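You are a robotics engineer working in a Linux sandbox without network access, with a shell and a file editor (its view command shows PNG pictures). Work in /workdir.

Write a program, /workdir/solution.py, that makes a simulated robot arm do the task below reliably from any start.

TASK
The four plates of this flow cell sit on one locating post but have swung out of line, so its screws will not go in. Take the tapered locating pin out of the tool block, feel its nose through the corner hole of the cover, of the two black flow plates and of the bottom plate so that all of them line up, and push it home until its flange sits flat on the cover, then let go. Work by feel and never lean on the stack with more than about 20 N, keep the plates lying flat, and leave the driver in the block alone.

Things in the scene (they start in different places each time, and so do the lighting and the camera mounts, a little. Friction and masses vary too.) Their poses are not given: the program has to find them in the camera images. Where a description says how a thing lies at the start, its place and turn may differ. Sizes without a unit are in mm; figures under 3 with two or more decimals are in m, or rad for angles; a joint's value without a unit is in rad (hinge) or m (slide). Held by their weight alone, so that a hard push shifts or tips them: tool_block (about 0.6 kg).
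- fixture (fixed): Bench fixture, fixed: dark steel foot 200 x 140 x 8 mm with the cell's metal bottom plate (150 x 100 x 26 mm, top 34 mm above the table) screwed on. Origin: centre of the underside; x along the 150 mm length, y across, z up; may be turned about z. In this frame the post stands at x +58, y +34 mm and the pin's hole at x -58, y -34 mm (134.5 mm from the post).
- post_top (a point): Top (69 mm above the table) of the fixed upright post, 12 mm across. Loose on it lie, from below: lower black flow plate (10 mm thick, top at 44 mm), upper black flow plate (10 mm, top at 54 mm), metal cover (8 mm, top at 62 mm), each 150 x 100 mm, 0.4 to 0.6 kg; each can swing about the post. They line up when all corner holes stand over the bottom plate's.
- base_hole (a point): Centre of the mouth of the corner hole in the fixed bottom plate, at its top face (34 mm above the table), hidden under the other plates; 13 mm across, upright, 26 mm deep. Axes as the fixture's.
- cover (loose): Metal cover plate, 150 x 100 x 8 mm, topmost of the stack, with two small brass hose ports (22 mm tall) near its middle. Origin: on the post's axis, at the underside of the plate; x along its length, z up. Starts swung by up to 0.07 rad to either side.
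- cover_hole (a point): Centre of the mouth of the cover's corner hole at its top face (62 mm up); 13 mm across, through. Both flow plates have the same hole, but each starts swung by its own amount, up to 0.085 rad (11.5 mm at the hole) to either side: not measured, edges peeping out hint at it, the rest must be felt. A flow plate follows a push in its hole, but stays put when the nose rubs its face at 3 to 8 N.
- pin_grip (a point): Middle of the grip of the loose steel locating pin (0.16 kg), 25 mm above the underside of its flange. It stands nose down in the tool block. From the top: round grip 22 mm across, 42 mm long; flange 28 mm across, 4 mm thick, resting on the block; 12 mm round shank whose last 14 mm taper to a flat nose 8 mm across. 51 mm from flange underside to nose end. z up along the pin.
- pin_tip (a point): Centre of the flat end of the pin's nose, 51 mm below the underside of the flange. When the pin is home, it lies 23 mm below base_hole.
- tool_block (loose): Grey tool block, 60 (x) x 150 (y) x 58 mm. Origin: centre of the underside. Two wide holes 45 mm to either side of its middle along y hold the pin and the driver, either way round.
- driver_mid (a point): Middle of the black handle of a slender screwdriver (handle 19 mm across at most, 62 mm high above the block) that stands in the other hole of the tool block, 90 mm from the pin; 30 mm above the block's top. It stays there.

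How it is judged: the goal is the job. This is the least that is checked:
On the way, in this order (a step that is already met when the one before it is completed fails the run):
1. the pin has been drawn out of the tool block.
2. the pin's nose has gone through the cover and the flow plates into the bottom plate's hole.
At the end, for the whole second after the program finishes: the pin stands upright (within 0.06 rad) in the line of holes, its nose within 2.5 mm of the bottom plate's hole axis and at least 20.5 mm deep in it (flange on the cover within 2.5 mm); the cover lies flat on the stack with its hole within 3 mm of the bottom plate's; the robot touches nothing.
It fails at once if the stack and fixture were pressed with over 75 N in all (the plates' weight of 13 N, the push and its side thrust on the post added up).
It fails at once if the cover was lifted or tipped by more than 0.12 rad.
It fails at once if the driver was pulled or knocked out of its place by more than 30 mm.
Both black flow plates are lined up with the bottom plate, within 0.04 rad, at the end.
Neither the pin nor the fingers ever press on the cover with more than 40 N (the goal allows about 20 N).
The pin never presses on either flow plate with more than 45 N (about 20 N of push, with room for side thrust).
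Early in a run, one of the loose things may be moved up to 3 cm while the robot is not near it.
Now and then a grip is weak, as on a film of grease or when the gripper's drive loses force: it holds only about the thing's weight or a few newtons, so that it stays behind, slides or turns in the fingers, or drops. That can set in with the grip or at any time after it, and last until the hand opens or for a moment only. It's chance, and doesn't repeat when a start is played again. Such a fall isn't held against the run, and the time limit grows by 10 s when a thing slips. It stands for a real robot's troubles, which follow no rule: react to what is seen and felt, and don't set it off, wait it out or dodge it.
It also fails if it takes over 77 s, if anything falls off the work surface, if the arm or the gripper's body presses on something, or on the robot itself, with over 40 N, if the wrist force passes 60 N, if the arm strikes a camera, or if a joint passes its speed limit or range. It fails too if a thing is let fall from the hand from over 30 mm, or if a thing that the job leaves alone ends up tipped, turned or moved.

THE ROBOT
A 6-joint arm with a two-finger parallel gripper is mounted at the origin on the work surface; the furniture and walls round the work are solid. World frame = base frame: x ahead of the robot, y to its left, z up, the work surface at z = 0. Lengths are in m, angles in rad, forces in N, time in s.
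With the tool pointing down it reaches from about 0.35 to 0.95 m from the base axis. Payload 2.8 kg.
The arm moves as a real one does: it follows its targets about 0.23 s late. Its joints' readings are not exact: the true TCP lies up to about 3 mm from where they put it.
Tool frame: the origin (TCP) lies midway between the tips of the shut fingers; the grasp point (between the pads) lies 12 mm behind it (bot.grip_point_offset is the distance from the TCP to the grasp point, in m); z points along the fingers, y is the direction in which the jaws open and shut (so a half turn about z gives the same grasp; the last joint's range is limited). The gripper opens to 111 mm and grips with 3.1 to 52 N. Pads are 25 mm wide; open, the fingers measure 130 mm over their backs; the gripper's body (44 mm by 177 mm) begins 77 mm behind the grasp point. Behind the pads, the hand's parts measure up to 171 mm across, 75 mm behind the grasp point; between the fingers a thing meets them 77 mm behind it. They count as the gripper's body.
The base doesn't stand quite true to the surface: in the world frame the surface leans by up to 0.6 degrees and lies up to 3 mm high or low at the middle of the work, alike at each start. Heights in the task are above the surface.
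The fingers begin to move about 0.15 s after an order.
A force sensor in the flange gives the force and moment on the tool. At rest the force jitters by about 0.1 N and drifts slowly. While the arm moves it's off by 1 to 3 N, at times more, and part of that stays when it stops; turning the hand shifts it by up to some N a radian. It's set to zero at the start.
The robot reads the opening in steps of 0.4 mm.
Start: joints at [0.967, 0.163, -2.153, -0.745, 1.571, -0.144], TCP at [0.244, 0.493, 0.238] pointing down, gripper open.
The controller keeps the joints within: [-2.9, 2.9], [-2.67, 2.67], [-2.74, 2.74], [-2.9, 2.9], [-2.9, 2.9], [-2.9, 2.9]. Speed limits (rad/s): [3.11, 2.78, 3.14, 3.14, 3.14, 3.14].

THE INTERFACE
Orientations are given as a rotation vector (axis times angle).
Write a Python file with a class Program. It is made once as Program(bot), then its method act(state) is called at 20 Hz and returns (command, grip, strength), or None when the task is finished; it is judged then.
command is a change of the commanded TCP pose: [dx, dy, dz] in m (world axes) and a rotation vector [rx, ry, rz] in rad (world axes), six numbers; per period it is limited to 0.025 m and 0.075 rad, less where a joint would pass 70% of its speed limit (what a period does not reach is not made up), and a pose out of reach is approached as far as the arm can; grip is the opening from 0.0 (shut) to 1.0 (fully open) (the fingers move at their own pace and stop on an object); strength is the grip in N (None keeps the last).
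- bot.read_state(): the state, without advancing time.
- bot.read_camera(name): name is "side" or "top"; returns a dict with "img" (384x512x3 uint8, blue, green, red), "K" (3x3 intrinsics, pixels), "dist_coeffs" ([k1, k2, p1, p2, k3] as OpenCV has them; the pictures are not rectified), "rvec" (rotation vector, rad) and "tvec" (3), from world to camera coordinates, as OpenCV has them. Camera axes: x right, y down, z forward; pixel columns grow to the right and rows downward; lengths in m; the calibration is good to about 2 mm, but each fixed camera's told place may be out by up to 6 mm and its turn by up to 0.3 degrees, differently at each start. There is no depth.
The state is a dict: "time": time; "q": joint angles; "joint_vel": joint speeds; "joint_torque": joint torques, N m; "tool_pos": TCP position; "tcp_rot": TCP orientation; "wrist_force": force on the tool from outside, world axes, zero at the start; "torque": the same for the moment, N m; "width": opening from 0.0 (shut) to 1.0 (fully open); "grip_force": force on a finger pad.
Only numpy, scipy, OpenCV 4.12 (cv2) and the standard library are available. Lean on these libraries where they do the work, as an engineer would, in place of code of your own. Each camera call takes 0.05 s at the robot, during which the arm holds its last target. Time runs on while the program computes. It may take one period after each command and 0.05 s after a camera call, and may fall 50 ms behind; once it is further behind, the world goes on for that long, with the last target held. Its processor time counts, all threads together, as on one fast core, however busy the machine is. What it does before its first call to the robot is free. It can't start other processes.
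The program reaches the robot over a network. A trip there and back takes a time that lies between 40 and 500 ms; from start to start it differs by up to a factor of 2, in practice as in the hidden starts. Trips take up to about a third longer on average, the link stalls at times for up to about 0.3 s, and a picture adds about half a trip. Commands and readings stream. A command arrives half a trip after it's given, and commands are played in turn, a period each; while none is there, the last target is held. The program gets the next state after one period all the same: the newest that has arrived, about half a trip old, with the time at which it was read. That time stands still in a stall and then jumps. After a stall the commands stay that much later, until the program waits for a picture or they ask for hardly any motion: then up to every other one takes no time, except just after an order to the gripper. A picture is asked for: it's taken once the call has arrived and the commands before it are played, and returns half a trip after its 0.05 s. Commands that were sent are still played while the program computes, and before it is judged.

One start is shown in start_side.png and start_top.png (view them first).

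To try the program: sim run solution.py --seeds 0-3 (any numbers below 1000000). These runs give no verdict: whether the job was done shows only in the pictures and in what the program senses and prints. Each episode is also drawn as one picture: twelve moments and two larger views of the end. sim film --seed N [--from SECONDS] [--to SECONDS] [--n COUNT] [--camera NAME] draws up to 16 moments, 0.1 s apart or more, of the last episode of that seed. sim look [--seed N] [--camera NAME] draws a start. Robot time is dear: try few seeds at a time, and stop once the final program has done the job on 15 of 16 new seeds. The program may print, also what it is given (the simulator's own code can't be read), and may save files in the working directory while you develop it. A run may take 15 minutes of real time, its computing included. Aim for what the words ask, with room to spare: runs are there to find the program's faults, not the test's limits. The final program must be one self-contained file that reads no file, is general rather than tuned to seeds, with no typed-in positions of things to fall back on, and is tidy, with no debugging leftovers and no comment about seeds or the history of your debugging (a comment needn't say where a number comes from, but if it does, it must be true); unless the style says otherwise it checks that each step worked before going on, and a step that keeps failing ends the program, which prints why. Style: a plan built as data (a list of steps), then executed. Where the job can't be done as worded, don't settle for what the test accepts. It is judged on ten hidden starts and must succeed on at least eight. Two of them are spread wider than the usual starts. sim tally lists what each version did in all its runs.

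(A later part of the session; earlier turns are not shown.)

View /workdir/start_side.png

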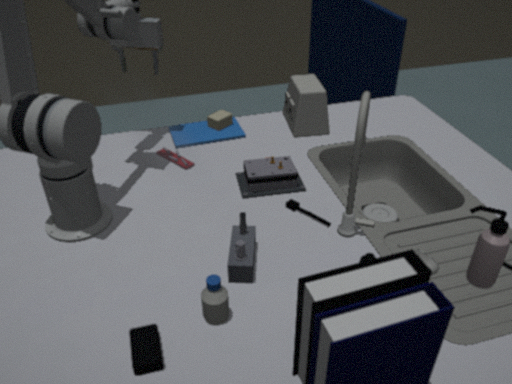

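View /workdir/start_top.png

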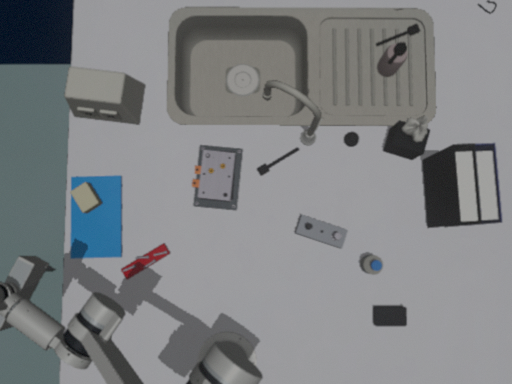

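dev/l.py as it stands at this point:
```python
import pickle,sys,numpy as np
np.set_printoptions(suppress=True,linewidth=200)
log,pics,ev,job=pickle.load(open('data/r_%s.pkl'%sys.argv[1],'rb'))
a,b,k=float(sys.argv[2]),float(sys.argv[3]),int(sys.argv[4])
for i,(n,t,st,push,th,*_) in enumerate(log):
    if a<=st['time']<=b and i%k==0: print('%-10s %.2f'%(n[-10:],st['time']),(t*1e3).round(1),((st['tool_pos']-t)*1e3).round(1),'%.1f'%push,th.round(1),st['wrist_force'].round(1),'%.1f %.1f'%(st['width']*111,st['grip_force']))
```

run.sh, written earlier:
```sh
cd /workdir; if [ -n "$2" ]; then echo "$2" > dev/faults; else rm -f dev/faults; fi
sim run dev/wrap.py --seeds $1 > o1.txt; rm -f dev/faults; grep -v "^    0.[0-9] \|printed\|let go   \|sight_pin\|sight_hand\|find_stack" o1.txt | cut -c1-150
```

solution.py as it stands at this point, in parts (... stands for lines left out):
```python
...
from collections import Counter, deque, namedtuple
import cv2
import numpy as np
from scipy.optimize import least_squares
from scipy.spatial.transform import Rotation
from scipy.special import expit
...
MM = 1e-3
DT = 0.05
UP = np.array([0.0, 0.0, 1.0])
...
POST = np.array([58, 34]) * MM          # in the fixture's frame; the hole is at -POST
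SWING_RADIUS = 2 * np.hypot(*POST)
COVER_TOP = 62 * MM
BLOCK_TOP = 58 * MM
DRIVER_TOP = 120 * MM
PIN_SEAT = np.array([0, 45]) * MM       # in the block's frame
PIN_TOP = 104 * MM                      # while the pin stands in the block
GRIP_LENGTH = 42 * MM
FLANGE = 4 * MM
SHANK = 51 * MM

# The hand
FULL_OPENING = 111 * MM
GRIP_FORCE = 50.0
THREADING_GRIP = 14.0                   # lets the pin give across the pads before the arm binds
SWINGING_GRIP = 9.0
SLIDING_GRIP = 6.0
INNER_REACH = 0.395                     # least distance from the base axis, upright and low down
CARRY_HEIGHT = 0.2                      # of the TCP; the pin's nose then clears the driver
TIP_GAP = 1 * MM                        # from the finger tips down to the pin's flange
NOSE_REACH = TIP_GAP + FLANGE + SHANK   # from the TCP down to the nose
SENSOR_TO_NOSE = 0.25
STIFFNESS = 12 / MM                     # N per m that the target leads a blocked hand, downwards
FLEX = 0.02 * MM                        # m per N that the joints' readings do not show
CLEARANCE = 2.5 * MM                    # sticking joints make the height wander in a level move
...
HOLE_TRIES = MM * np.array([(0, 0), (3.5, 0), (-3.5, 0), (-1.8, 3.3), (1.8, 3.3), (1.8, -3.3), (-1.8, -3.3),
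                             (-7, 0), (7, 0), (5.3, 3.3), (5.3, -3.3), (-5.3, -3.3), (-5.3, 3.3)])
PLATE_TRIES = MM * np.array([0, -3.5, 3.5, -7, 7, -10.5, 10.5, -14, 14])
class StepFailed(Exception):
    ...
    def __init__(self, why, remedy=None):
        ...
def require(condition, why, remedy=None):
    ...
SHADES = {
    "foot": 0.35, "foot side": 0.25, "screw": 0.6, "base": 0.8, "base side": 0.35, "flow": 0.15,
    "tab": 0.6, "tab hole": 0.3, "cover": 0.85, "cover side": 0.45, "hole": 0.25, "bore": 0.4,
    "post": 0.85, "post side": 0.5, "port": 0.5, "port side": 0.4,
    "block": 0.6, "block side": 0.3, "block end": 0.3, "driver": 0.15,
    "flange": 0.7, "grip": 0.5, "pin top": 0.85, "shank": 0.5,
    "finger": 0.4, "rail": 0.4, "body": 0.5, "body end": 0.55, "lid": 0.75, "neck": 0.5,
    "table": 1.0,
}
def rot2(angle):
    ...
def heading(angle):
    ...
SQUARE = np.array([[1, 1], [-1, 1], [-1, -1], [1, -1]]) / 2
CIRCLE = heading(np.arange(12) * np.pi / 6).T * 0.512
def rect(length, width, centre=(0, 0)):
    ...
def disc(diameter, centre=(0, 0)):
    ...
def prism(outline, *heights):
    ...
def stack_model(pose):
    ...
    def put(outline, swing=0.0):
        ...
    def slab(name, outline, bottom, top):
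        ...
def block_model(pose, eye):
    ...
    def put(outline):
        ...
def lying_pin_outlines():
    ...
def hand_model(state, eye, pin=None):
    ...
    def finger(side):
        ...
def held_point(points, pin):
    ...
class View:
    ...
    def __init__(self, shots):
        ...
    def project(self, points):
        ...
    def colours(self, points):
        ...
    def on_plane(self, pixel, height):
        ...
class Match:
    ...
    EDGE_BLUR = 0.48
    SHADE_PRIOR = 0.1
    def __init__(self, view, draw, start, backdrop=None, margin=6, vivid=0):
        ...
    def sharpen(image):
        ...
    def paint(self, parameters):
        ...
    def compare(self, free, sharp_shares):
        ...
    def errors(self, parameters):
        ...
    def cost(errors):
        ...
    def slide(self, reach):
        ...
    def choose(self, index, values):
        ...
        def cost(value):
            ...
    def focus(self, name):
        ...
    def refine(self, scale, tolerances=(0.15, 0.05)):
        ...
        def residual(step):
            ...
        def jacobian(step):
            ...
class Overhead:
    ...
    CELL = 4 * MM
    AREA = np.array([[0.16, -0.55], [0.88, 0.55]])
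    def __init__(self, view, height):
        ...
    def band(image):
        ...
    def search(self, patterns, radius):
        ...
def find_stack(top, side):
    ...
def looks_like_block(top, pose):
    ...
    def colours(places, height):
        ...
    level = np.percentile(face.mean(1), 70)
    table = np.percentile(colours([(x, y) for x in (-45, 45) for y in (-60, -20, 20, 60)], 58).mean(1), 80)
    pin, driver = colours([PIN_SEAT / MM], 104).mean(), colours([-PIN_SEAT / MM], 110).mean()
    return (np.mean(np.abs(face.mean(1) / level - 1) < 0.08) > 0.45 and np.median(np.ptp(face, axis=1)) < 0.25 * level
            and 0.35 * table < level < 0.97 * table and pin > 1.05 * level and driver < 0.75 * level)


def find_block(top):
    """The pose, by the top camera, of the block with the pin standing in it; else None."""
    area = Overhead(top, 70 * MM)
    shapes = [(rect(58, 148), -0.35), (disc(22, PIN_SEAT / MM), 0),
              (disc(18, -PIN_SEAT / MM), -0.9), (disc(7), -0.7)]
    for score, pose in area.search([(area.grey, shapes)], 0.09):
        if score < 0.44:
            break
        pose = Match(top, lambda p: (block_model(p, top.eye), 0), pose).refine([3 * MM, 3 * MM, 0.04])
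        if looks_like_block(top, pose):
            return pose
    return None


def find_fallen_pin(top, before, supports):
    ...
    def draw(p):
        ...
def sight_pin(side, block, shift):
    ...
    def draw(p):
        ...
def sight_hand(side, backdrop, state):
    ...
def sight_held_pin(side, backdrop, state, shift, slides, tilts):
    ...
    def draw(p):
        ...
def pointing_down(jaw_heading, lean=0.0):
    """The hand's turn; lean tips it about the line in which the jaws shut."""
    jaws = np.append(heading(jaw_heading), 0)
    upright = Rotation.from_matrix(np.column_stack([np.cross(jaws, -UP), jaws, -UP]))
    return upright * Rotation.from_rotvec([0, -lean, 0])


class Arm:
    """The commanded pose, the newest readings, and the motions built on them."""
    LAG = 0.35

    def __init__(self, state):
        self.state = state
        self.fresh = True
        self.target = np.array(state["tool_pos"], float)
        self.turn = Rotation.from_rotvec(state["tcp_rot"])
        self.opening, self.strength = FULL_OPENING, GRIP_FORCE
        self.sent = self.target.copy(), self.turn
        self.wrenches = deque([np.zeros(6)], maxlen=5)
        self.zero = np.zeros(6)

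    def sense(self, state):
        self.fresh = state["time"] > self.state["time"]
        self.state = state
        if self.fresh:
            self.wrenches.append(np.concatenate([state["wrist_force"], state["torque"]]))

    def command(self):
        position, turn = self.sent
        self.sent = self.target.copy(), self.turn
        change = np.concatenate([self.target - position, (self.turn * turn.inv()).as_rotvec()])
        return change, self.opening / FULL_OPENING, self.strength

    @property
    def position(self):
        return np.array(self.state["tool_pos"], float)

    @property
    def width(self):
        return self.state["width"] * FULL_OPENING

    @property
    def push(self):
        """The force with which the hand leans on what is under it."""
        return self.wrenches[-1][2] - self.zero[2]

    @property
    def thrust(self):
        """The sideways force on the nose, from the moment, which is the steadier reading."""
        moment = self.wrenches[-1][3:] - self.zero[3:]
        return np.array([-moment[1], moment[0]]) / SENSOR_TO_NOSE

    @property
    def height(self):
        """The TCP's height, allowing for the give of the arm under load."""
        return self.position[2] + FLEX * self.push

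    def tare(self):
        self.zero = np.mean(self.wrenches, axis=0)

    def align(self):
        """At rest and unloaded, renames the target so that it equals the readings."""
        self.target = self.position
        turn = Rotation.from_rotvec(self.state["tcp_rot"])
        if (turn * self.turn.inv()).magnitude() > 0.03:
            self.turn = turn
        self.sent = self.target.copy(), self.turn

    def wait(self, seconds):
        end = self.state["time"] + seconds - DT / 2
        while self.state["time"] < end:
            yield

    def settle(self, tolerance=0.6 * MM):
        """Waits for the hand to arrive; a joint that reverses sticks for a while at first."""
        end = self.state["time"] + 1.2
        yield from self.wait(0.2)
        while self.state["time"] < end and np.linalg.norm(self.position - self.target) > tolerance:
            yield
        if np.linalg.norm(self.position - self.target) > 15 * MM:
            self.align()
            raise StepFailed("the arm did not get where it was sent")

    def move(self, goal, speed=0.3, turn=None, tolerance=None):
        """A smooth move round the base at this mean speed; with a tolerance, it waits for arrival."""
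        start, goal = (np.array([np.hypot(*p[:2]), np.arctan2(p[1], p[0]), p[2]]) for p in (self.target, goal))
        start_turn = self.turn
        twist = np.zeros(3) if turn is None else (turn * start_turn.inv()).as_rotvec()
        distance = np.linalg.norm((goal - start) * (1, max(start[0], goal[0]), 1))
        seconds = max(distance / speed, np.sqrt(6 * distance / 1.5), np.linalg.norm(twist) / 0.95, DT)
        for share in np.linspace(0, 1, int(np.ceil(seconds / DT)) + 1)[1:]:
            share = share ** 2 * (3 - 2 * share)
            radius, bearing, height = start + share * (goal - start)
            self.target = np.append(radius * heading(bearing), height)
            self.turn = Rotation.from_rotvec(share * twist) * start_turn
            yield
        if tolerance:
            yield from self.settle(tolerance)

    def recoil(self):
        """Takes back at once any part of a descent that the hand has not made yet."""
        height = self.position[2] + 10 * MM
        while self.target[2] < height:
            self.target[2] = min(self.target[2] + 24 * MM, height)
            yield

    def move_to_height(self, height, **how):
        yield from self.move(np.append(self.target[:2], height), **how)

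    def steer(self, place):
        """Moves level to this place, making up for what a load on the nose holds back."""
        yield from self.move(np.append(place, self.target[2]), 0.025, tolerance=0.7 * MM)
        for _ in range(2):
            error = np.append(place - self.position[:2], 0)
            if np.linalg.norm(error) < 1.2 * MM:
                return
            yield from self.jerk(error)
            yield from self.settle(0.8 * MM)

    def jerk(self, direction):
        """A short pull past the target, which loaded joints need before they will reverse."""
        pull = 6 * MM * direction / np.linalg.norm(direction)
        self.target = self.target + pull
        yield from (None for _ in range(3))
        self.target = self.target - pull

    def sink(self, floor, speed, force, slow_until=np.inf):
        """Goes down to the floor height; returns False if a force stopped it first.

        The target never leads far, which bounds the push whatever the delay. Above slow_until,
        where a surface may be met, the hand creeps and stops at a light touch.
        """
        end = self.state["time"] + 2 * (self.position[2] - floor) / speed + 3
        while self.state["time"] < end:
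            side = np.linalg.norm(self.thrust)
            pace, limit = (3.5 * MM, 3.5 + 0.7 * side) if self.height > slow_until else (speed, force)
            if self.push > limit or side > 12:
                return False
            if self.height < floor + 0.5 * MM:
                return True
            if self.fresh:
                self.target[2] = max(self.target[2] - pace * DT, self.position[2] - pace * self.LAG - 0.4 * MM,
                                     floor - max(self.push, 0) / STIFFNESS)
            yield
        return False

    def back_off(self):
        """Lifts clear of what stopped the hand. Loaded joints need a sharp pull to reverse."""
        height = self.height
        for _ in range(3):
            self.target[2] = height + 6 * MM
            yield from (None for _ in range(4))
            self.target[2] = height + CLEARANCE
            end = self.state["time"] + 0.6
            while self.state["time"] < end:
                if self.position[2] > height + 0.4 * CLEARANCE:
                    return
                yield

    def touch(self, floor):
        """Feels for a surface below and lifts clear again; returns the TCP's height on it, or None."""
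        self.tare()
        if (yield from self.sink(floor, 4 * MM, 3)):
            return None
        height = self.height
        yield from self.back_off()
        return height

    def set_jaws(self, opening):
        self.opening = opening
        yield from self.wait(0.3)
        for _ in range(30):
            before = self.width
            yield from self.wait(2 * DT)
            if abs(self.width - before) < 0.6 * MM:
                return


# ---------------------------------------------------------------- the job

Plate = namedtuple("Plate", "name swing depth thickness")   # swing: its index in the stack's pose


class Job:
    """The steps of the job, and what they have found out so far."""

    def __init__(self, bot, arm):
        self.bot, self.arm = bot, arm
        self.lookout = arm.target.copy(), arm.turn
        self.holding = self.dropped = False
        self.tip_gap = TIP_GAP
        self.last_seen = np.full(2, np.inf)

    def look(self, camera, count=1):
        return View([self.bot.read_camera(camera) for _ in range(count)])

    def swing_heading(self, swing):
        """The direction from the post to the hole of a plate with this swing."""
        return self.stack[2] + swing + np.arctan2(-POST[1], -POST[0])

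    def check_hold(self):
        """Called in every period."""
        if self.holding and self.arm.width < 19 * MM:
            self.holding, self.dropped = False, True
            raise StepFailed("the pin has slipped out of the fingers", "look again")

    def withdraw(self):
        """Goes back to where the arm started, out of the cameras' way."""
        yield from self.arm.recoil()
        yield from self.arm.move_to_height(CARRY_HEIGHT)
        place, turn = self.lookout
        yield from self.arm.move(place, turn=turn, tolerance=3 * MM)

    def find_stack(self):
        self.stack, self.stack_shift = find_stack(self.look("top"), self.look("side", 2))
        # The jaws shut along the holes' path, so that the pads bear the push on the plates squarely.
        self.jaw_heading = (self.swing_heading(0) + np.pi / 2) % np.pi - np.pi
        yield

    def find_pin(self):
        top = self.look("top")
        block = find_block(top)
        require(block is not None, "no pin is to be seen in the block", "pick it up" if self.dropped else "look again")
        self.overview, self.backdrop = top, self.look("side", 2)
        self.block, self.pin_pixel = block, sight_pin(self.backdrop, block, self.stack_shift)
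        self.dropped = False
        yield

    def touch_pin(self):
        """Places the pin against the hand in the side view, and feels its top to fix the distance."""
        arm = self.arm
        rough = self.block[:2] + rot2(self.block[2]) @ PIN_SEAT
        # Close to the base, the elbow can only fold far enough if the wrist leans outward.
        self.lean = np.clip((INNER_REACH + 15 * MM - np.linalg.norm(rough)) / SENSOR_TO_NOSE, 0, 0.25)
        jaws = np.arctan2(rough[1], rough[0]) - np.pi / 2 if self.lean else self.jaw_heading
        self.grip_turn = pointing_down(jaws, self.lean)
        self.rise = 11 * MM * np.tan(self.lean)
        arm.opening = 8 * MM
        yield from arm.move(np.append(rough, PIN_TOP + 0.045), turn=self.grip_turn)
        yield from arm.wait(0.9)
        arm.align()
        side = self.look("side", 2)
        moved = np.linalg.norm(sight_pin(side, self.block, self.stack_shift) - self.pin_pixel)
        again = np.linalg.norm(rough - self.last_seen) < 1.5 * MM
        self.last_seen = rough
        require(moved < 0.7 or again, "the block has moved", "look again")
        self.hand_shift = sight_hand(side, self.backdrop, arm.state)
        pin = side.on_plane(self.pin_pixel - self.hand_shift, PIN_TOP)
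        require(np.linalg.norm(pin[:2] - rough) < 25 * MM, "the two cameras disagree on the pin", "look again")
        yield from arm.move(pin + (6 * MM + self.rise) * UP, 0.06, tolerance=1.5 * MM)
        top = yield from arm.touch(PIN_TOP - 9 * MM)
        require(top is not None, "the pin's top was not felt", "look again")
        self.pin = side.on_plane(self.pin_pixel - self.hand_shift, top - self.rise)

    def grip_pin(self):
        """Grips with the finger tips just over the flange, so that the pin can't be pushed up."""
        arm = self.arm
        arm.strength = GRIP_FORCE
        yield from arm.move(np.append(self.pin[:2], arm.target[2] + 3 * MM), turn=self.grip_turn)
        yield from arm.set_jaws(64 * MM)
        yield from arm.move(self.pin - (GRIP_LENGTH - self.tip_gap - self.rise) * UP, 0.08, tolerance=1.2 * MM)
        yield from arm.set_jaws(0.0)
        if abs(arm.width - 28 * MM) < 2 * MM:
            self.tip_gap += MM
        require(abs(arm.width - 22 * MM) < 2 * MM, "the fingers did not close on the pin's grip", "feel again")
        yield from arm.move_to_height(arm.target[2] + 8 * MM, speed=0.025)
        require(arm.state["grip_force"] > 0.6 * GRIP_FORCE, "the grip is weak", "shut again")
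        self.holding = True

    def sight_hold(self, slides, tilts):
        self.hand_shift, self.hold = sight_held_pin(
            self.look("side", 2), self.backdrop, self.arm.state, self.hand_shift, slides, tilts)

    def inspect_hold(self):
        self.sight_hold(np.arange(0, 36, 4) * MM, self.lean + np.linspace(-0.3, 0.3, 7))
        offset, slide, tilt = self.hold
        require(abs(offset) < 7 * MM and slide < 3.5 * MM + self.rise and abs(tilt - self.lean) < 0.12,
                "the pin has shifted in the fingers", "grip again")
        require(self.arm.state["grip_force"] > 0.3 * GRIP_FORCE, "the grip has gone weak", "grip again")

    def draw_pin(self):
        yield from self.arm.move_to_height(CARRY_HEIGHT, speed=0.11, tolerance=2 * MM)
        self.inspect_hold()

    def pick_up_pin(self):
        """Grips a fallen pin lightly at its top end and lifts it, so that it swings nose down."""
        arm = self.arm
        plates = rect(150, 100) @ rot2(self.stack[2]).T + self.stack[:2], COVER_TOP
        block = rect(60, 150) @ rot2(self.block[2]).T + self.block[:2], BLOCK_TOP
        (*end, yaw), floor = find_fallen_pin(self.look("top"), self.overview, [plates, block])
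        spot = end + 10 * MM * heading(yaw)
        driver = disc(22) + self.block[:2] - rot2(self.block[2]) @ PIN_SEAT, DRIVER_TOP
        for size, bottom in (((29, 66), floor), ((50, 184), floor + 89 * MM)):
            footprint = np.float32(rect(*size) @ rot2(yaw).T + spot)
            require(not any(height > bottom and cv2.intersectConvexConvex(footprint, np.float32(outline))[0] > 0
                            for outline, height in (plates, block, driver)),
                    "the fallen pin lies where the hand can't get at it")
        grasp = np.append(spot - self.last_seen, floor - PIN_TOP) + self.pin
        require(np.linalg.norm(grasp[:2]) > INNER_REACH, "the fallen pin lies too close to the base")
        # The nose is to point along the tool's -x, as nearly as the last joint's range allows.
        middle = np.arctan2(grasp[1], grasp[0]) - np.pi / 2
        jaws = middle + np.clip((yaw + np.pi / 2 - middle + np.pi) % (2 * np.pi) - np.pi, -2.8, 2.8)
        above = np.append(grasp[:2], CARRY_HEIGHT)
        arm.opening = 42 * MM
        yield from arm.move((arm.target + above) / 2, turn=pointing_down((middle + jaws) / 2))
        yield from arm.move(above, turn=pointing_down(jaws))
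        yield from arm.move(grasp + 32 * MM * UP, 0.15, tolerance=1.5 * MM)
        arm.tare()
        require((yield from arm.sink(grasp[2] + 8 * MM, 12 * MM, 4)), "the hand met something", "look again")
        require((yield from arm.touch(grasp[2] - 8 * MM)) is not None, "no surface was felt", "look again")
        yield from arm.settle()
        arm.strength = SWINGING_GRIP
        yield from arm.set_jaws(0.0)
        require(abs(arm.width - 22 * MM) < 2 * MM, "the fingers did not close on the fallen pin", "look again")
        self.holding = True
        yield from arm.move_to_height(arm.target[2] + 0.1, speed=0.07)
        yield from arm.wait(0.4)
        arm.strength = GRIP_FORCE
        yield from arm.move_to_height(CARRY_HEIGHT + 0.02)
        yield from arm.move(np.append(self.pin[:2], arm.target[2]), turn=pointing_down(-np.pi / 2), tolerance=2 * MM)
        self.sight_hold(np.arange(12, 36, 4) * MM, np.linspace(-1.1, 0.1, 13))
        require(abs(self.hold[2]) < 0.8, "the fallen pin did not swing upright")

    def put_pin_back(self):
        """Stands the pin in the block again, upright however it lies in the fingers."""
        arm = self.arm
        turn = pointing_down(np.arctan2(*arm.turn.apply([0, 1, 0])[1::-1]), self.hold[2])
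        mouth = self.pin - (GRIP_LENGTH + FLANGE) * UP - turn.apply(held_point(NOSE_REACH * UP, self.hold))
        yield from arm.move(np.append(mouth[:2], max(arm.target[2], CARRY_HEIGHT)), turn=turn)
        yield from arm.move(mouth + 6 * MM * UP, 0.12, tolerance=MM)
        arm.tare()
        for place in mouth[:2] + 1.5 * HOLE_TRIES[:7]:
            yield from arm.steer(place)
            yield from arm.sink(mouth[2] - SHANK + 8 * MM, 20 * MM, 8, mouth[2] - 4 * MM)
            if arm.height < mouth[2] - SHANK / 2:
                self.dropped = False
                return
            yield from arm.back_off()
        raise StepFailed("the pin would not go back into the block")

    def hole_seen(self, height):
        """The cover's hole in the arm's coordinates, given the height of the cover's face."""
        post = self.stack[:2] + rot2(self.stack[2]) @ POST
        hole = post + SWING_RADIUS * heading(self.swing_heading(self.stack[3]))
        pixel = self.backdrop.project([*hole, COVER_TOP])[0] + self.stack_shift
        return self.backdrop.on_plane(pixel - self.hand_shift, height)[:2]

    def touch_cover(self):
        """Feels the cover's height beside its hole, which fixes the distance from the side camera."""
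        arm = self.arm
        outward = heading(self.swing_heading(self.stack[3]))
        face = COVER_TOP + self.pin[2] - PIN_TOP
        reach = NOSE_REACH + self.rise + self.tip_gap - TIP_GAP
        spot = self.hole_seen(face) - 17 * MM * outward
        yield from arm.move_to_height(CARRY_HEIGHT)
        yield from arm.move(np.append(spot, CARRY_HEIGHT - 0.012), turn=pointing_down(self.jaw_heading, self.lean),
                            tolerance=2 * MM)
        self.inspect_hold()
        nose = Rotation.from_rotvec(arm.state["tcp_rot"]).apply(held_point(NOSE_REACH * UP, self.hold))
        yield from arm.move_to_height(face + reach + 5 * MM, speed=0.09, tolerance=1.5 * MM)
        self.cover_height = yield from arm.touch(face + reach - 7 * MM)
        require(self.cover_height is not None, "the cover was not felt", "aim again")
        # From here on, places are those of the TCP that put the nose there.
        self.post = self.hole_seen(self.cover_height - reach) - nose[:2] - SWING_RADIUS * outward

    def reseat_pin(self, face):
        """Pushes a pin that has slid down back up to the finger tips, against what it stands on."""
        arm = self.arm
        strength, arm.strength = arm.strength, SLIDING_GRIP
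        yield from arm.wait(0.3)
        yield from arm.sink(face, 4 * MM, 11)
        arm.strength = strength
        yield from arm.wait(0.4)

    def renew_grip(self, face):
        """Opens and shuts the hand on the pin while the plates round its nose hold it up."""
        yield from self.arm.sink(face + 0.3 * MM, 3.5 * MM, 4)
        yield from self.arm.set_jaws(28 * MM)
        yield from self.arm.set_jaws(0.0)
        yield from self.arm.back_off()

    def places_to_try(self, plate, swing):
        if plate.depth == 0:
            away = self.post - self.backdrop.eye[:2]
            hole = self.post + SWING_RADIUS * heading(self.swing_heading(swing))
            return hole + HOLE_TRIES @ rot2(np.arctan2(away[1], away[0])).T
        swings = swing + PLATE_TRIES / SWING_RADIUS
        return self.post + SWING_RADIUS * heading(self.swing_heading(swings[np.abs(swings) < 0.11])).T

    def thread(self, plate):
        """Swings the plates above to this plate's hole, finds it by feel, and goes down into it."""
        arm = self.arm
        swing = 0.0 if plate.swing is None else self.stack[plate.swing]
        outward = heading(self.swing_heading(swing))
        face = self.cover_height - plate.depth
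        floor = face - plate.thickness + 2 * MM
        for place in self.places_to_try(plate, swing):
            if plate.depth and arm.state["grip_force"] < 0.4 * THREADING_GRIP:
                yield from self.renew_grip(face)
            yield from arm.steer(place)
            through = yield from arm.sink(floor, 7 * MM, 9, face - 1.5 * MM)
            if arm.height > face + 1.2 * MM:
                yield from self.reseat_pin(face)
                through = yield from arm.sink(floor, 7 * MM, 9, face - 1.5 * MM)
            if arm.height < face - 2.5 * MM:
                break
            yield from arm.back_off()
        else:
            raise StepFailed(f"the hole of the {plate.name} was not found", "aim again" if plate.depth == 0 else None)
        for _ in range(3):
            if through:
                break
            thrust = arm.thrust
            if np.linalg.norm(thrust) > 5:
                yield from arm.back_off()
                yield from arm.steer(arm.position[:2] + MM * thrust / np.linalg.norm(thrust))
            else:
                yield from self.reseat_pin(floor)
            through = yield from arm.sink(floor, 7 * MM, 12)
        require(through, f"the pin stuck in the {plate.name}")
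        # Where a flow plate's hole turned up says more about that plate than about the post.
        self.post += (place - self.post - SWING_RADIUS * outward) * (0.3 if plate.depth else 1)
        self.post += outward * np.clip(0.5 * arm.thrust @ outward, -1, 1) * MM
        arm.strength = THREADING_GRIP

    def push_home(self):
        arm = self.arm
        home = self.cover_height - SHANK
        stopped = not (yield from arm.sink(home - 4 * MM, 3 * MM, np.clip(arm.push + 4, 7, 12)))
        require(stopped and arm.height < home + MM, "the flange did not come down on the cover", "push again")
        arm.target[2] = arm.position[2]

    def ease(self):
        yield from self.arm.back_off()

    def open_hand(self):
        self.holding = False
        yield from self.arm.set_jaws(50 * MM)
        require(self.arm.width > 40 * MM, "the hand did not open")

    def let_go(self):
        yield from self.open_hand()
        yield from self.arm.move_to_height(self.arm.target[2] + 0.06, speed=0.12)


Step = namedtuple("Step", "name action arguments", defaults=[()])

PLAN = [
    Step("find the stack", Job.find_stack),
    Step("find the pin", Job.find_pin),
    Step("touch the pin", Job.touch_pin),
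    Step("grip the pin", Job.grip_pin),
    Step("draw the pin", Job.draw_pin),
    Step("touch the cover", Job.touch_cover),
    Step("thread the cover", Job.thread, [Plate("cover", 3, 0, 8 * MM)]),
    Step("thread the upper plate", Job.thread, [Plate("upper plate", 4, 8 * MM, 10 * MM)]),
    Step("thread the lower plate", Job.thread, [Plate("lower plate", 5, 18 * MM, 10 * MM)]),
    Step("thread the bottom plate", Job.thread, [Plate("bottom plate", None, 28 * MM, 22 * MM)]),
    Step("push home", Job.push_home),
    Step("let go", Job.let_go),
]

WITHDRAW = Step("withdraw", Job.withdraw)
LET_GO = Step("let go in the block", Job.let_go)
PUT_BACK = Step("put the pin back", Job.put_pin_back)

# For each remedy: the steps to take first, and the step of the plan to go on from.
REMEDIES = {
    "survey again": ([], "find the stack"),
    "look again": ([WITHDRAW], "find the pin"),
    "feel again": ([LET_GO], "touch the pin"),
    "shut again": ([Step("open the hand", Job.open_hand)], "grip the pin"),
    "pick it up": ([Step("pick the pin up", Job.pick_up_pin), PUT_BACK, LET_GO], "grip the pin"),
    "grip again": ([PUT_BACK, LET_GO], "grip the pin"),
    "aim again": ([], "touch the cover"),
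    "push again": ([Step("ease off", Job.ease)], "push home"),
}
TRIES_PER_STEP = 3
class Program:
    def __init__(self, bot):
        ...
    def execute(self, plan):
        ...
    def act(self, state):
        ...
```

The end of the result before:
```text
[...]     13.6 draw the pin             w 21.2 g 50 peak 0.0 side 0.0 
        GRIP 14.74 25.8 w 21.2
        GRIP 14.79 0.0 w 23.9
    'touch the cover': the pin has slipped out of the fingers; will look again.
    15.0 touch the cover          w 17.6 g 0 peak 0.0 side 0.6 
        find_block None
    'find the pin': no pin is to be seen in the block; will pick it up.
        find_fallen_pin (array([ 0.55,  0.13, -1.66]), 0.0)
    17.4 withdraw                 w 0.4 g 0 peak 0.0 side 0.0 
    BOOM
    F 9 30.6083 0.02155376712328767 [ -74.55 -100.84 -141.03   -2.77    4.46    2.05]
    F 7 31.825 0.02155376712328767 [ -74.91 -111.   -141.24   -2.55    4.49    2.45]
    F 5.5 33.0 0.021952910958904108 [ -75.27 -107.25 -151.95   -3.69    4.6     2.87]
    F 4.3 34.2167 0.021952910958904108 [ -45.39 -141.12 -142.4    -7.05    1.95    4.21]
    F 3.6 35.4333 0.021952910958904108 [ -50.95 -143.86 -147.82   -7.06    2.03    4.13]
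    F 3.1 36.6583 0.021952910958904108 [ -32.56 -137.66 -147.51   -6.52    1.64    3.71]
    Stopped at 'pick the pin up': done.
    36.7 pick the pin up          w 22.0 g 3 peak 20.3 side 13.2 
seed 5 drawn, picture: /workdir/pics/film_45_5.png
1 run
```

```bash
cd /workdir && python3 - <<'E'
import pickle,cv2,numpy as np
log,pics,ev,job=pickle.load(open('data/r_419cff29.pkl','rb'))
out=[]
for n,nm,st,r in pics[-6:]:
    p=cv2.projectPoints(np.array([st['tool_pos']]),r['rvec'],r['tvec'],np.array(r['K']),np.array(r['dist_coeffs']))[0].ravel().astype(int)
    out.append(cv2.resize(r['img'][p[1]-45:p[1]+55,p[0]-50:p[0]+50],None,fx=4,fy=4,interpolation=cv2.INTER_CUBIC))
cv2.imwrite('pics/x.png',np.vstack([np.hstack(out[:3]),np.hstack(out[3:])]))
E
python3 dev/l.py 419cff29 17 29 4
```

View /workdir/pics/x.png

```text
withdraw   17.04 [243.8 492.5 237.8] [ 33.2 -25.3  -9.5] 1.3 [-0.6  0.1] [1.2 0.6 1.6] 0.4 0.0
withdraw   17.24 [243.8 492.5 237.8] [ 5.8 -7.4 -6.2] -0.6 [-0.4  0.1] [ 1.6 -0.2 -0.2] 0.4 0.0
the pin up 17.44 [245.2 491.4 237.7] [-0.5 -0.8 -1.8] -0.0 [-0.6 -0.2] [ 0.  -0.5  0.3] 0.4 0.0
the pin up 17.96 [273.8 468.1 234.9] [-29.8  24.1   2.8] -1.7 [-0.4 -0.1] [ 0.4 -0.7 -1.4] 0.8 0.0
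the pin up 18.16 [320.2 422.1 229.8] [-63.5  61.7   8.4] 1.4 [-1.   0.2] [-1.3  0.2  1.8] 20.8 0.0
the pin up 18.36 [362.8 367.2 224.3] [-68.1  82.5   9.5] -0.1 [-0.7  0.2] [-1.1  2.1  0.3] 40.7 0.0
the pin up 18.56 [389.2 323.2 220.1] [-49.9  77.4   8.6] -2.2 [-0.5  0. ] [ 3.3  0.4 -1.8] 41.9 0.0
the pin up 18.76 [396.7 309.9 218.8] [-22.5  41.1   5.1] -0.4 [-0.3 -0.2] [ 2.6 -1.6  0. ] 41.9 0.0
the pin up 18.96 [421.  290.4 216.2] [-29.2  30.5   5.1] -0.5 [-0.6 -0.1] [ 1.3  1.1 -0.1] 41.9 0.0
the pin up 19.16 [463.2 250.1 211.5] [-56.9  53.2   9.5] 0.3 [-0.7  0.1] [-0.1  0.2  0.7] 41.9 0.0
the pin up 19.36 [505.7 197.8 206.1] [-68.6  75.2   9.7] -0.4 [-0.6  0.2] [ 1.1  2.3 -0.1] 41.9 0.0
the pin up 19.56 [536.  150.  201.8] [-57.   78.1   8.7] -0.4 [-0.9 -0.1] [-0.4  0.3 -0.1] 41.9 0.0
the pin up 19.75 [547.3 129.1 200. ] [-33.   51.4   5.6] -0.9 [-0.8 -0.2] [ 0.6 -1.2 -0.5] 41.9 0.0
the pin up 19.96 [547.3 129.1 186.5] [-10.6  13.6  15.2] -1.2 [-0.9 -0.4] [-1.8 -2.2 -0.9] 41.9 0.0
the pin up 20.16 [547.3 129.1 153. ] [-2.3  2.9 44.4] 0.2 [-1.  -0.2] [-1.3 -1.3  0.6] 41.9 0.0
the pin up 20.36 [547.3 129.1 110.2] [ 3.9  1.4 66.1] 0.5 [-1.1 -0.3] [-0.2 -2.2  0.9] 41.9 0.0
the pin up 20.56 [547.3 129.1  68.7] [ 4.5  1.1 69.8] 1.9 [-0.9 -0.2] [-0.8 -0.6  2.2] 41.9 0.0
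the pin up 20.76 [547.3 129.1  39.2] [ 4.4  1.  56.4] -2.2 [-0.9 -0.3] [-0.5 -2.  -1.8] 41.9 0.0
the pin up 20.95 [547.3 129.1  31.4] [ 3.6  0.9 28.3] 0.9 [-0.9 -0.3] [ 0.1 -1.9  1.2] 41.9 0.0
the pin up 21.16 [547.3 129.1  31.4] [1.5 0.6 5.8] 0.3 [-1.  -0.4] [-0.3 -1.5  0.7] 41.9 0.0
the pin up 21.36 [547.3 129.1  31.4] [1.6 0.  2.8] 0.7 [-0.9 -0.4] [ 0.2 -0.6  1.1] 41.9 0.0
the pin up 21.55 [547.3 129.1  31.4] [ 0.9 -0.1  1.5] 0.2 [-0.9 -0.3] [-0.4 -1.2  0.6] 41.9 0.0
the pin up 21.76 [547.3 129.1  29. ] [0.2 0.  2.8] -0.4 [-0.  0.] [-0.4 -1.   0.3] 41.9 0.0
the pin up 21.96 [547.3 129.1  26.6] [-0.  -0.   3.7] -0.3 [ 0.1 -0. ] [-0.1 -1.2  0.4] 41.9 0.0
the pin up 22.16 [547.3 129.1  24.2] [-0.6 -0.1  3.3] -0.7 [0.  0.1] [-0.4 -0.5  0. ] 41.9 0.0
the pin up 22.36 [547.3 129.1  21.8] [-1.  -0.1  3.2] 0.3 [-0.  -0.1] [-0.5 -0.6  1. ] 41.9 0.0
the pin up 22.56 [547.3 129.1  19.4] [-1.5 -0.2  3. ] -0.4 [-0.1 -0.1] [-0.7 -1.7  0.3] 41.9 0.0
the pin up 22.76 [547.3 129.1  17. ] [-2.1 -0.2  2.7] -0.1 [-0.  0.] [-0.2 -1.   0.6] 41.9 0.0
the pin up 22.96 [547.3 129.1  14.6] [-0.9 -0.1  3.3] -0.5 [-0.1 -0.1] [-1.1 -0.8  0.2] 41.9 0.0
the pin up 23.16 [547.3 129.1  12.2] [-0.3 -0.1  3.6] -1.0 [-0.  -0.1] [-1.5 -1.3 -0.3] 41.9 0.0
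the pin up 23.36 [547.3 129.1   9.8] [-0.1 -0.   3.6] 0.2 [-0.2 -0.1] [-1.  -1.2  0.9] 41.9 0.0
the pin up 23.56 [547.3 129.1   7.4] [-0.1 -0.   3.7] -0.7 [-0.1 -0. ] [-1.4 -1.  -0. ] 41.9 0.0
the pin up 23.76 [547.3 129.1   7.4] [-0.1 -0.   1.3] -0.7 [-0.1 -0.2] [-1.  -1.8  0. ] 41.9 0.0
the pin up 23.96 [547.3 129.1   6.8] [-0.1 -0.   0.6] 0.7 [ 0.1 -0. ] [-1.1 -1.9  0.5] 41.9 0.0
the pin up 24.16 [547.3 129.1   6. ] [ 0.1 -0.   1.3] 0.3 [-0.  -0.1] [-1.2 -2.3  0.2] 41.9 0.0
the pin up 24.36 [547.3 129.1   5.2] [-0.  -0.   1.2] 0.1 [-0.   0.1] [-1.3 -1.6 -0.1] 41.9 0.0
the pin up 24.56 [547.3 129.1   4.4] [-0.  -0.   1.2] -0.1 [0.  0.2] [-1.2 -1.4 -0.2] 41.9 0.0
the pin up 24.76 [547.3 129.1   3.6] [-0.  -0.   1.2] -0.1 [0.1 0.1] [-1.  -1.4 -0.3] 41.9 0.0
the pin up 24.96 [547.3 129.1   2.8] [-0.  -0.   1.2] -0.1 [0.2 0.2] [-0.5 -1.2 -0.2] 41.9 0.0
the pin up 25.16 [547.3 129.1   2. ] [-0.  -0.   1.2] 0.0 [0.2 0.1] [-0.2 -2.  -0.1] 41.9 0.0
the pin up 25.36 [547.3 129.1   1.2] [-0.  -0.   1.2] 0.1 [0.1 0.2] [-0.4 -1.1  0. ] 41.9 0.0
the pin up 25.56 [547.3 129.1   0.4] [-0.  -0.   1.2] 0.3 [0.  0.1] [-0.8 -1.1  0.2] 41.9 0.0
the pin up 25.76 [547.3 129.1  -0.4] [-0.  -0.   1.2] 0.7 [0.  0.2] [-1.  -1.4  0.6] 41.9 0.0
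the pin up 25.96 [547.3 129.1  -1.2] [-0.  -0.   1.2] 0.4 [0.  0.2] [-0.7 -1.2  0.2] 41.9 0.0
the pin up 26.16 [547.3 129.1  -2. ] [-0.  -0.   1.2] 0.6 [0.1 0.1] [-1.1 -0.9  0.5] 41.9 0.0
the pin up 26.36 [547.3 129.1  -2.8] [-0.  -0.   1.2] 0.3 [0.1 0.2] [-0.5 -0.7  0.1] 41.9 0.0
the pin up 26.56 [547.3 129.1   4.3] [ 0.1 -0.  -6.2] 20.3 [-13.1  -1.5] [-15.7  -2.7  20.2] 41.9 9.9
the pin up 26.76 [547.3 129.1   0.8] [ 0.7  0.  -1.5] 0.5 [0.1 0.3] [-0.6 -0.8  0.3] 41.9 0.0
the pin up 26.96 [547.3 129.1   0.8] [0.9 0.1 0. ] 0.3 [0.  0.3] [-0.8 -0.4  0.2] 41.9 0.0
the pin up 27.16 [547.3 129.1   0.8] [ 0.7  0.  -0.2] 0.1 [0.2 0.3] [-0.7 -0.9  0. ] 41.9 0.0
the pin up 27.36 [547.3 129.1   0.8] [0.8 0.1 0.2] -0.0 [0.1 0.3] [-0.7 -0.1 -0.2] 41.9 0.0
the pin up 27.56 [547.3 129.1   0.8] [1.  0.1 0.6] 0.3 [0.  0.3] [-0.9 -0.9  0.2] 41.9 0.0
the pin up 27.76 [547.3 129.1   0.8] [1.  0.1 0.6] -0.0 [0.1 0.2] [-0.9 -1.  -0.1] 41.9 0.0
the pin up 27.96 [547.3 129.1   0.8] [1.  0.1 0.6] -0.0 [0.  0.2] [-1.  -1.  -0.1] 41.9 0.0
the pin up 28.16 [547.3 129.1   0.8] [ 0.1 -0.   0.2] -0.5 [0.2 0.3] [-1.2 -0.9 -0.7] 41.9 0.0
the pin up 28.36 [547.3 129.1   0.8] [ 0.  -0.   0.2] -0.3 [0.2 0.2] [-0.9 -1.  -0.4] 27.5 0.0
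the pin up 28.56 [547.3 129.1   2.8] [ 0.  -0.  -1.9] -0.3 [0.  0.2] [-1.1 -1.1 -0.4] 21.6 9.0
the pin up 28.76 [547.3 129.1  16.3] [ -0.2  -0.  -15.5] 0.7 [0.6 0.3] [-0.7 -1.   0.6] 21.6 9.0
the pin up 28.96 [547.3 129.1  35.7] [ -1.3  -0.1 -28.1] -2.2 [0.2 0.5] [-1.1 -1.4 -2.3] 21.6 9.0
```

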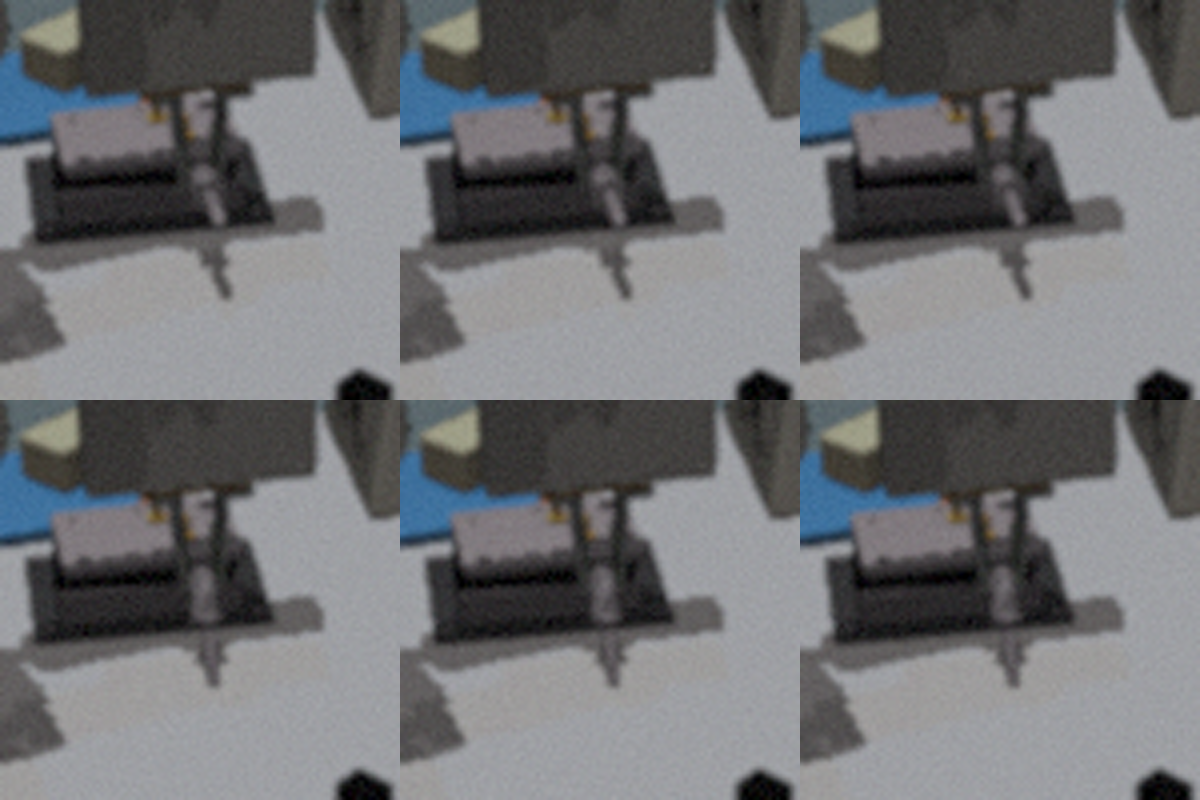

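```bash
cd /workdir && python3 - <<'E'
s=open('solution.py').read()
def rep(a,b):
    global s
    assert s.count(a)==1,a
    s=s.replace(a,b)
rep("""SWINGING_GRIP = 9.0
SLIDING_GRIP = 6.0
""","""SLIDING_GRIP = 6.0                      # lets a light push move the pin along the pads
SWINGING_GRIP = 3.3                     # bears the pin's weight, but not its moment
""")
rep("spot = end + 10 * MM * heading(yaw)","spot = end + 2 * MM * heading(yaw)")
rep("""        require((yield from arm.sink(grasp[2] + 8 * MM, 12 * MM, 4)), "the hand met something", "look again")
        require((yield from arm.touch(grasp[2] - 8 * MM)) is not None, "no surface was felt", "look again")
        yield from arm.settle()
""","""        if not (yield from arm.sink(grasp[2] + 3 * MM, 12 * MM, 4, grasp[2] + 4.5 * MM)):
            require(arm.height < grasp[2] + 8 * MM, "the hand met something above the fallen pin", "look again")
            yield from arm.back_off()
""")
rep("""        yield from arm.move_to_height(arm.target[2] + 0.1, speed=0.07)
        yield from arm.wait(0.4)
""","""        yield from arm.move_to_height(arm.target[2] + 0.1, speed=0.06)
        yield from arm.wait(0.6)
""")
rep("""        block = find_block(top)
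        require(""","""        block = find_block(top, self.block if self.dropped else None)
        require(""")
rep('''def find_block(top):
    """The pose, by the top camera, of the block with the pin standing in it; else None."""
''','''def find_block(top, near=None):
    """The pose, by the top camera, of the block with the pin standing in it; else None.

    near: the block's last pose, if it can't have moved much since.
    """
''')
rep("""            break
        pose = Match(top, lambda p: (block_model""","""            break
        if near is not None and (np.linalg.norm(pose[:2] - near[:2]) > 20 * MM or np.cos(pose[2] - near[2]) < 0.9):
            continue
        pose = Match(top, lambda p: (block_model""")
open('solution.py','w').write(s)
E
bash dev/run.sh 5,7 "[('touch the cover',0.9,'open',.2)]"
```

```text
seed 5: ran (76.89 s, 0.57 s of it while the program computed)
  peaks (forces smoothed over 0.04 s; joint_speed as a share of its limit): {'wrist_N': 14.34, 'joint_speed': 0.42}
    id 1136fe63
    FAULT ('touch the cover', 0.9, 'open', 0.2)
        find_block [ 461.69 -253.5    -0.62]
    1.1 find the pin             w 111.0 g 0 peak 0.0 side 0.0 
    8.5 touch the pin            w 8.0 g 0 peak 7.8 side 1.7 
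    11.8 grip the pin             w 21.2 g 50 peak 0.0 side 0.0 
        sight_held_pin (array([-1.28, -0.53]), array([-0.35, -0.87,  0.45]))
    13.6 draw the pin             w 21.2 g 50 peak 0.0 side 0.0 
        GRIP 14.68 25.8 w 21.2
        GRIP 14.73 0.0 w 23.9
    'touch the cover': the pin has slipped out of the fingers; will look again.
    15.0 touch the cover          w 17.6 g 0 peak 0.8 side 0.6 
        find_block None
    'find the pin': no pin is to be seen in the block; will pick it up.
        find_fallen_pin (array([ 0.56,  0.14, -1.73]), 0.0)
    17.3 withdraw                 w 0.4 g 0 peak 0.0 side 0.0 
        sight_held_pin (array([-1.53, -0.3 ]), array([ 2.84, 35.41, -3.53]))
    35.4 pick the pin up          w 19.6 g 50 peak 3.8 side 1.2 
    42.9 put the pin back         w 19.6 g 50 peak 1.7 side 1.3 
    44.1 let go in the block      w 49.9 g 0 peak 0.0 side 0.0 
    47.7 grip the pin             w 21.2 g 50 peak 0.0 side 0.0 
        sight_held_pin (array([-1.29, -0.55]), array([-0.35, -0.63, -0.17]))
    49.5 draw the pin             w 21.2 g 50 peak 0.0 side 0.0 
        sight_held_pin (array([-1.34, -0.75]), array([ 1.14, -0.72, -1.08]))
    55.6 touch the cover          w 21.2 g 50 peak 6.5 side 0.9 out -16.1 along 6.3 depth -1.2 thrust [-0.1 -0. ]
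        MISS 58.6 out -0.1 along 5.8 depth 0.39  [ 0.25 -0.1 ]
    62.1 thread the cover         w 21.2 g 50 peak 5.7 side 0.9 out -2.3 along 2.9 depth 5.7 thrust [-0. -0.]
    65.2 thread the upper plate   w 21.6 g 14 peak 2.3 side 1.7 out -2.0 along -7.6 depth 15.5 thrust [-0.1 -1.4]
    68.1 thread the lower plate   w 21.6 g 14 peak 2.6 side 2.1 out -2.0 along -11.9 depth 25.5 thrust [ 0.2 -1.7]
    73.0 thread the bottom plate  w 21.6 g 14 peak 2.3 side 2.5 out -1.7 along -2.8 depth 47.8 thrust [-0.4 -2.2]
    74.3 push home                w 21.6 g 14 peak 7.8 side 3.9 out -2.0 along -2.8 depth 50.8 thrust [ 1.9 -3.4]
    The pin is home.
seed 7: ran (77.38 s, 0.5 s of it while the program computed)
  peaks (forces smoothed over 0.04 s; joint_speed as a share of its limit): {'wrist_N': 14.84, 'joint_speed': 0.42}
    id c41d9374
    FAULT ('touch the cover', 0.9, 'open', 0.2)
        find_block [ 396.56 -288.26   -2.83]
    1.0 find the pin             w 111.0 g 0 peak 0.0 side 0.0 
    8.8 touch the pin            w 8.0 g 0 peak 9.1 side 2.4 
    12.1 grip the pin             w 21.2 g 50 peak 0.0 side 0.0 
        sight_held_pin (array([-2.  ,  0.02]), array([ 0.83, -1.58, -0.89]))
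    13.9 draw the pin             w 21.2 g 42 peak 0.0 side 0.0 
        GRIP 15.03 21.9 w 21.6
        GRIP 15.08 0.0 w 23.9
    'touch the cover': the pin has slipped out of the fingers; will look again.
    15.3 touch the cover          w 17.6 g 0 peak 1.4 side 0.6 
        find_block None
    'find the pin': no pin is to be seen in the block; will pick it up.
        find_fallen_pin (array([ 0.56, -0.12, -2.11]), 0.0)
    18.2 withdraw                 w 0.4 g 0 peak 0.0 side 0.0 
        sight_held_pin (array([-2.43,  0.54]), array([ 2.05, 34.78, -6.07]))
    36.2 pick the pin up          w 19.6 g 50 peak 4.8 side 1.0 
    43.6 put the pin back         w 19.6 g 50 peak 1.5 side 0.5 
    44.9 let go in the block      w 49.9 g 0 peak 0.0 side 0.0 
    48.7 grip the pin             w 21.2 g 50 peak 0.0 side 0.0 
        sight_held_pin (array([-2.06,  0.15]), array([ 0.32, -1.52, -0.89]))
    50.5 draw the pin             w 21.2 g 50 peak 0.0 side 0.0 
        sight_held_pin (array([-1.38,  0.49]), array([-1.38, -2.24,  0.88]))
    57.2 touch the cover          w 21.2 g 50 peak 6.3 side 0.6 out -13.5 along 7.3 depth -1.4 thrust [-0.1 -0. ]
    61.2 thread the cover         w 21.2 g 50 peak 1.4 side 0.2 out 0.1 along 0.5 depth 5.5 thrust [0.  0.1]
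    64.1 thread the upper plate   w 21.6 g 14 peak 1.9 side 0.8 out 0.3 along -4.7 depth 15.7 thrust [-0.3  0.6]
    68.4 thread the lower plate   w 21.6 g 14 peak 2.2 side 2.5 out -0.6 along 8.2 depth 25.6 thrust [ 0.7 -1.2]
    73.5 thread the bottom plate  w 21.6 g 14 peak 2.2 side 2.3 out 0.4 along -0.2 depth 47.6 thrust [-0.7 -1.6]
    74.8 push home                w 21.6 g 14 peak 8.5 side 4.9 out 0.1 along -0.1 depth 50.7 thrust [ 1.7 -4.6]
    The pin is home.
seed 5 drawn, picture: /workdir/pics/film_47_5.png
seed 7 drawn, picture: /workdir/pics/film_47_7.png
2 run
```

```bash
cd /workdir && python3 - <<'E'
s=open('solution.py').read()
def rep(a,b):
    global s
    assert s.count(a)==1,a
    s=s.replace(a,b)
rep("self.arm.width < 19 * MM","self.arm.width < 17 * MM")
rep("np.arange(12, 36, 4) * MM, np.linspace(-1.1","np.arange(20, 40, 4) * MM, np.linspace(-1.1")
rep("""        top = self.look("top")
        block = find_block(""","""        side, top = self.look("side", 2), self.look("top")
        block = find_block(""")
rep("""        self.overview, self.backdrop = top, self.look("side", 2)
        self.block, self.pin_pixel = block, sight_pin(self.backdrop, block, self.stack_shift)
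""","""        self.overview, self.backdrop = top, side
        self.block, self.pin_pixel = block, sight_pin(side, block, self.stack_shift)
""")
rep('''"aim again": ([], "touch the cover"),''','''"aim again": ([WITHDRAW, PLAN[0]], "touch the cover"),''')
open('solution.py','w').write(s)
E
bash dev/run.sh 16 "[('touch the pin',0,'moved',np.array([.02,.015]))]"; bash dev/run.sh 17 "[('draw the pin',0.3,3.1,5)]";  echo 0.47 > dev/lean; bash dev/run.sh 7; rm dev/lean
```

```text
seed 16: ran (52.98 s, 0.33 s of it while the program computed)
  peaks (forces smoothed over 0.04 s; joint_speed as a share of its limit): {'wrist_N': 10.46, 'joint_speed': 0.26}
    id 1685d247
    FAULT ('touch the pin', 0, 'moved', array([0.02, 0.01]))
        find_block [ 373.33 -223.46    3.04]
    1.3 find the pin             w 111.0 g 0 peak 0.0 side 0.0 
    'touch the pin': the block has moved; will look again.
    5.4 touch the pin            w 8.0 g 0 peak 2.2 side 0.7 
        find_block [ 373.34 -223.46    3.04]
    9.8 withdraw                 w 8.0 g 0 peak 0.0 side 0.0 
    10.3 find the pin             w 8.0 g 0 peak 0.0 side 0.0 
    18.1 touch the pin            w 8.0 g 0 peak 9.9 side 2.4 
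    21.6 grip the pin             w 21.2 g 50 peak 0.0 side 0.0 
        sight_held_pin (array([0.46, 1.61]), array([-0.  , -0.97, -1.65]))
    23.4 draw the pin             w 21.2 g 50 peak 0.0 side 0.0 
        sight_held_pin (array([0.52, 1.35]), array([ 0.19, -1.47, -0.98]))
    29.9 touch the cover          w 21.2 g 50 peak 9.0 side 1.6 out -15.5 along 9.6 depth -1.1 thrust [ 0.  -0.1]
    33.9 thread the cover         w 21.2 g 50 peak 1.3 side 0.3 out 0.0 along 8.8 depth 5.7 thrust [0.  0.1]
    37.9 thread the upper plate   w 21.6 g 14 peak 1.1 side 0.7 out 0.0 along 5.4 depth 15.9 thrust [-0.2 -0.5]
    41.6 thread the lower plate   w 21.6 g 14 peak 1.8 side 1.9 out -0.5 along 9.3 depth 25.5 thrust [-0.3 -0.7]
    48.8 thread the bottom plate  w 21.6 g 14 peak 2.4 side 2.4 out -0.5 along -0.2 depth 47.6 thrust [ 0.2 -0.4]
    50.4 push home                w 21.6 g 16 peak 7.7 side 1.7 out -0.2 along -0.3 depth 52.1 thrust [ 0.7 -1.3]
    The pin is home.
seed 16 drawn, picture: /workdir/pics/film_48_16.png
1 run
seed 17: ran (52.82 s, 0.14 s of it while the program computed)
  peaks (forces smoothed over 0.04 s; joint_speed as a share of its limit): {'wrist_N': 13.63, 'joint_speed': 0.26}
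    id 1f25d6ea
    FAULT ('draw the pin', 0.3, 3.1, 5)
        find_block [ 482.27 -288.67   -0.25]
    8.8 touch the pin            w 8.0 g 0 peak 10.0 side 1.9 
    12.0 grip the pin             w 21.2 g 50 peak 0.0 side 0.0 
        GRIP 12.38 2.8 w 22.0
        sight_held_pin (array([-1.65,  2.24]), array([ 2.46, -1.03,  0.12]))
    'draw the pin': the grip has gone weak; will grip again.
    13.7 draw the pin             w 22.0 g 3 peak 0.0 side 0.0 
    21.1 put the pin back         w 21.2 g 50 peak 1.6 side 1.9 
    22.3 let go in the block      w 49.9 g 0 peak 0.0 side 0.0 
    25.7 grip the pin             w 21.2 g 50 peak 0.0 side 0.0 
        sight_held_pin (array([-1.64,  2.19]), array([ 2.09, -1.07, -1.47]))
    27.5 draw the pin             w 21.2 g 50 peak 0.0 side 0.0 
        sight_held_pin (array([-1.18,  2.24]), array([ 1.  , -1.66,  0.22]))
    33.2 touch the cover          w 21.2 g 50 peak 8.2 side 1.9 out -17.2 along -5.3 depth -1.4 thrust [ 0.1 -0.2]
    37.2 thread the cover         w 21.2 g 50 peak 0.7 side 0.3 out 0.1 along -8.4 depth 5.7 thrust [-0.1  0. ]
    40.6 thread the upper plate   w 21.6 g 14 peak 1.3 side 2.1 out -0.0 along 2.8 depth 15.5 thrust [-0.7 -0.3]
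    43.3 thread the lower plate   w 21.6 g 14 peak 1.4 side 2.3 out -0.8 along 3.1 depth 25.6 thrust [-0.7 -1.7]
    48.8 thread the bottom plate  w 21.6 g 14 peak 2.2 side 2.6 out -0.8 along -0.1 depth 47.7 thrust [-0.7  1.6]
    50.2 push home                w 21.6 g 14 peak 7.4 side 2.4 out -1.0 along 0.0 depth 50.8 thrust [ 2.4 -0.1]
    The pin is home.
seed 17 drawn, picture: /workdir/pics/film_49_17.png
1 run
seed 7: ran (40.54 s, 0.53 s of it while the program computed)
  peaks (forces smoothed over 0.04 s; joint_speed as a share of its limit): {'wrist_N': 14.88, 'joint_speed': 0.26}
    id 047c69d4
        find_block [ 396.58 -288.23   -2.83]
    1.2 find the pin             w 111.0 g 0 peak 0.0 side 0.0 
    9.0 touch the pin            w 8.0 g 0 peak 9.1 side 2.4 
    12.4 grip the pin             w 21.2 g 50 peak 0.0 side 0.0 
        sight_held_pin (array([-2.07,  0.1 ]), array([ 1.02, -1.42, -1.15]))
    14.2 draw the pin             w 21.2 g 50 peak 0.0 side 0.0 
        sight_held_pin (array([-1.44,  0.44]), array([-0.61, -1.75,  0.55]))
    20.9 touch the cover          w 21.2 g 50 peak 7.6 side 1.2 out -13.9 along 7.3 depth -1.1 thrust [-0.1 -0. ]
    24.7 thread the cover         w 21.2 g 50 peak 0.9 side 0.1 out 0.3 along 0.5 depth 5.5 thrust [0. 0.]
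    27.6 thread the upper plate   w 21.6 g 14 peak 1.4 side 1.1 out -0.1 along -4.8 depth 15.6 thrust [-0.2 -1.1]
    31.8 thread the lower plate   w 21.6 g 14 peak 1.9 side 2.3 out -0.7 along 8.3 depth 25.6 thrust [ 0.2 -1.4]
    36.7 thread the bottom plate  w 21.6 g 14 peak 4.9 side 6.0 out 0.1 along -0.3 depth 47.8 thrust [-0.9 -5.9]
    38.0 push home                w 21.6 g 14 peak 8.9 side 6.1 out -0.3 along -0.7 depth 50.8 thrust [ 2.3 -4.8]
    The pin is home.
seed 7 drawn, picture: /workdir/pics/film_50_7.png
1 run
```

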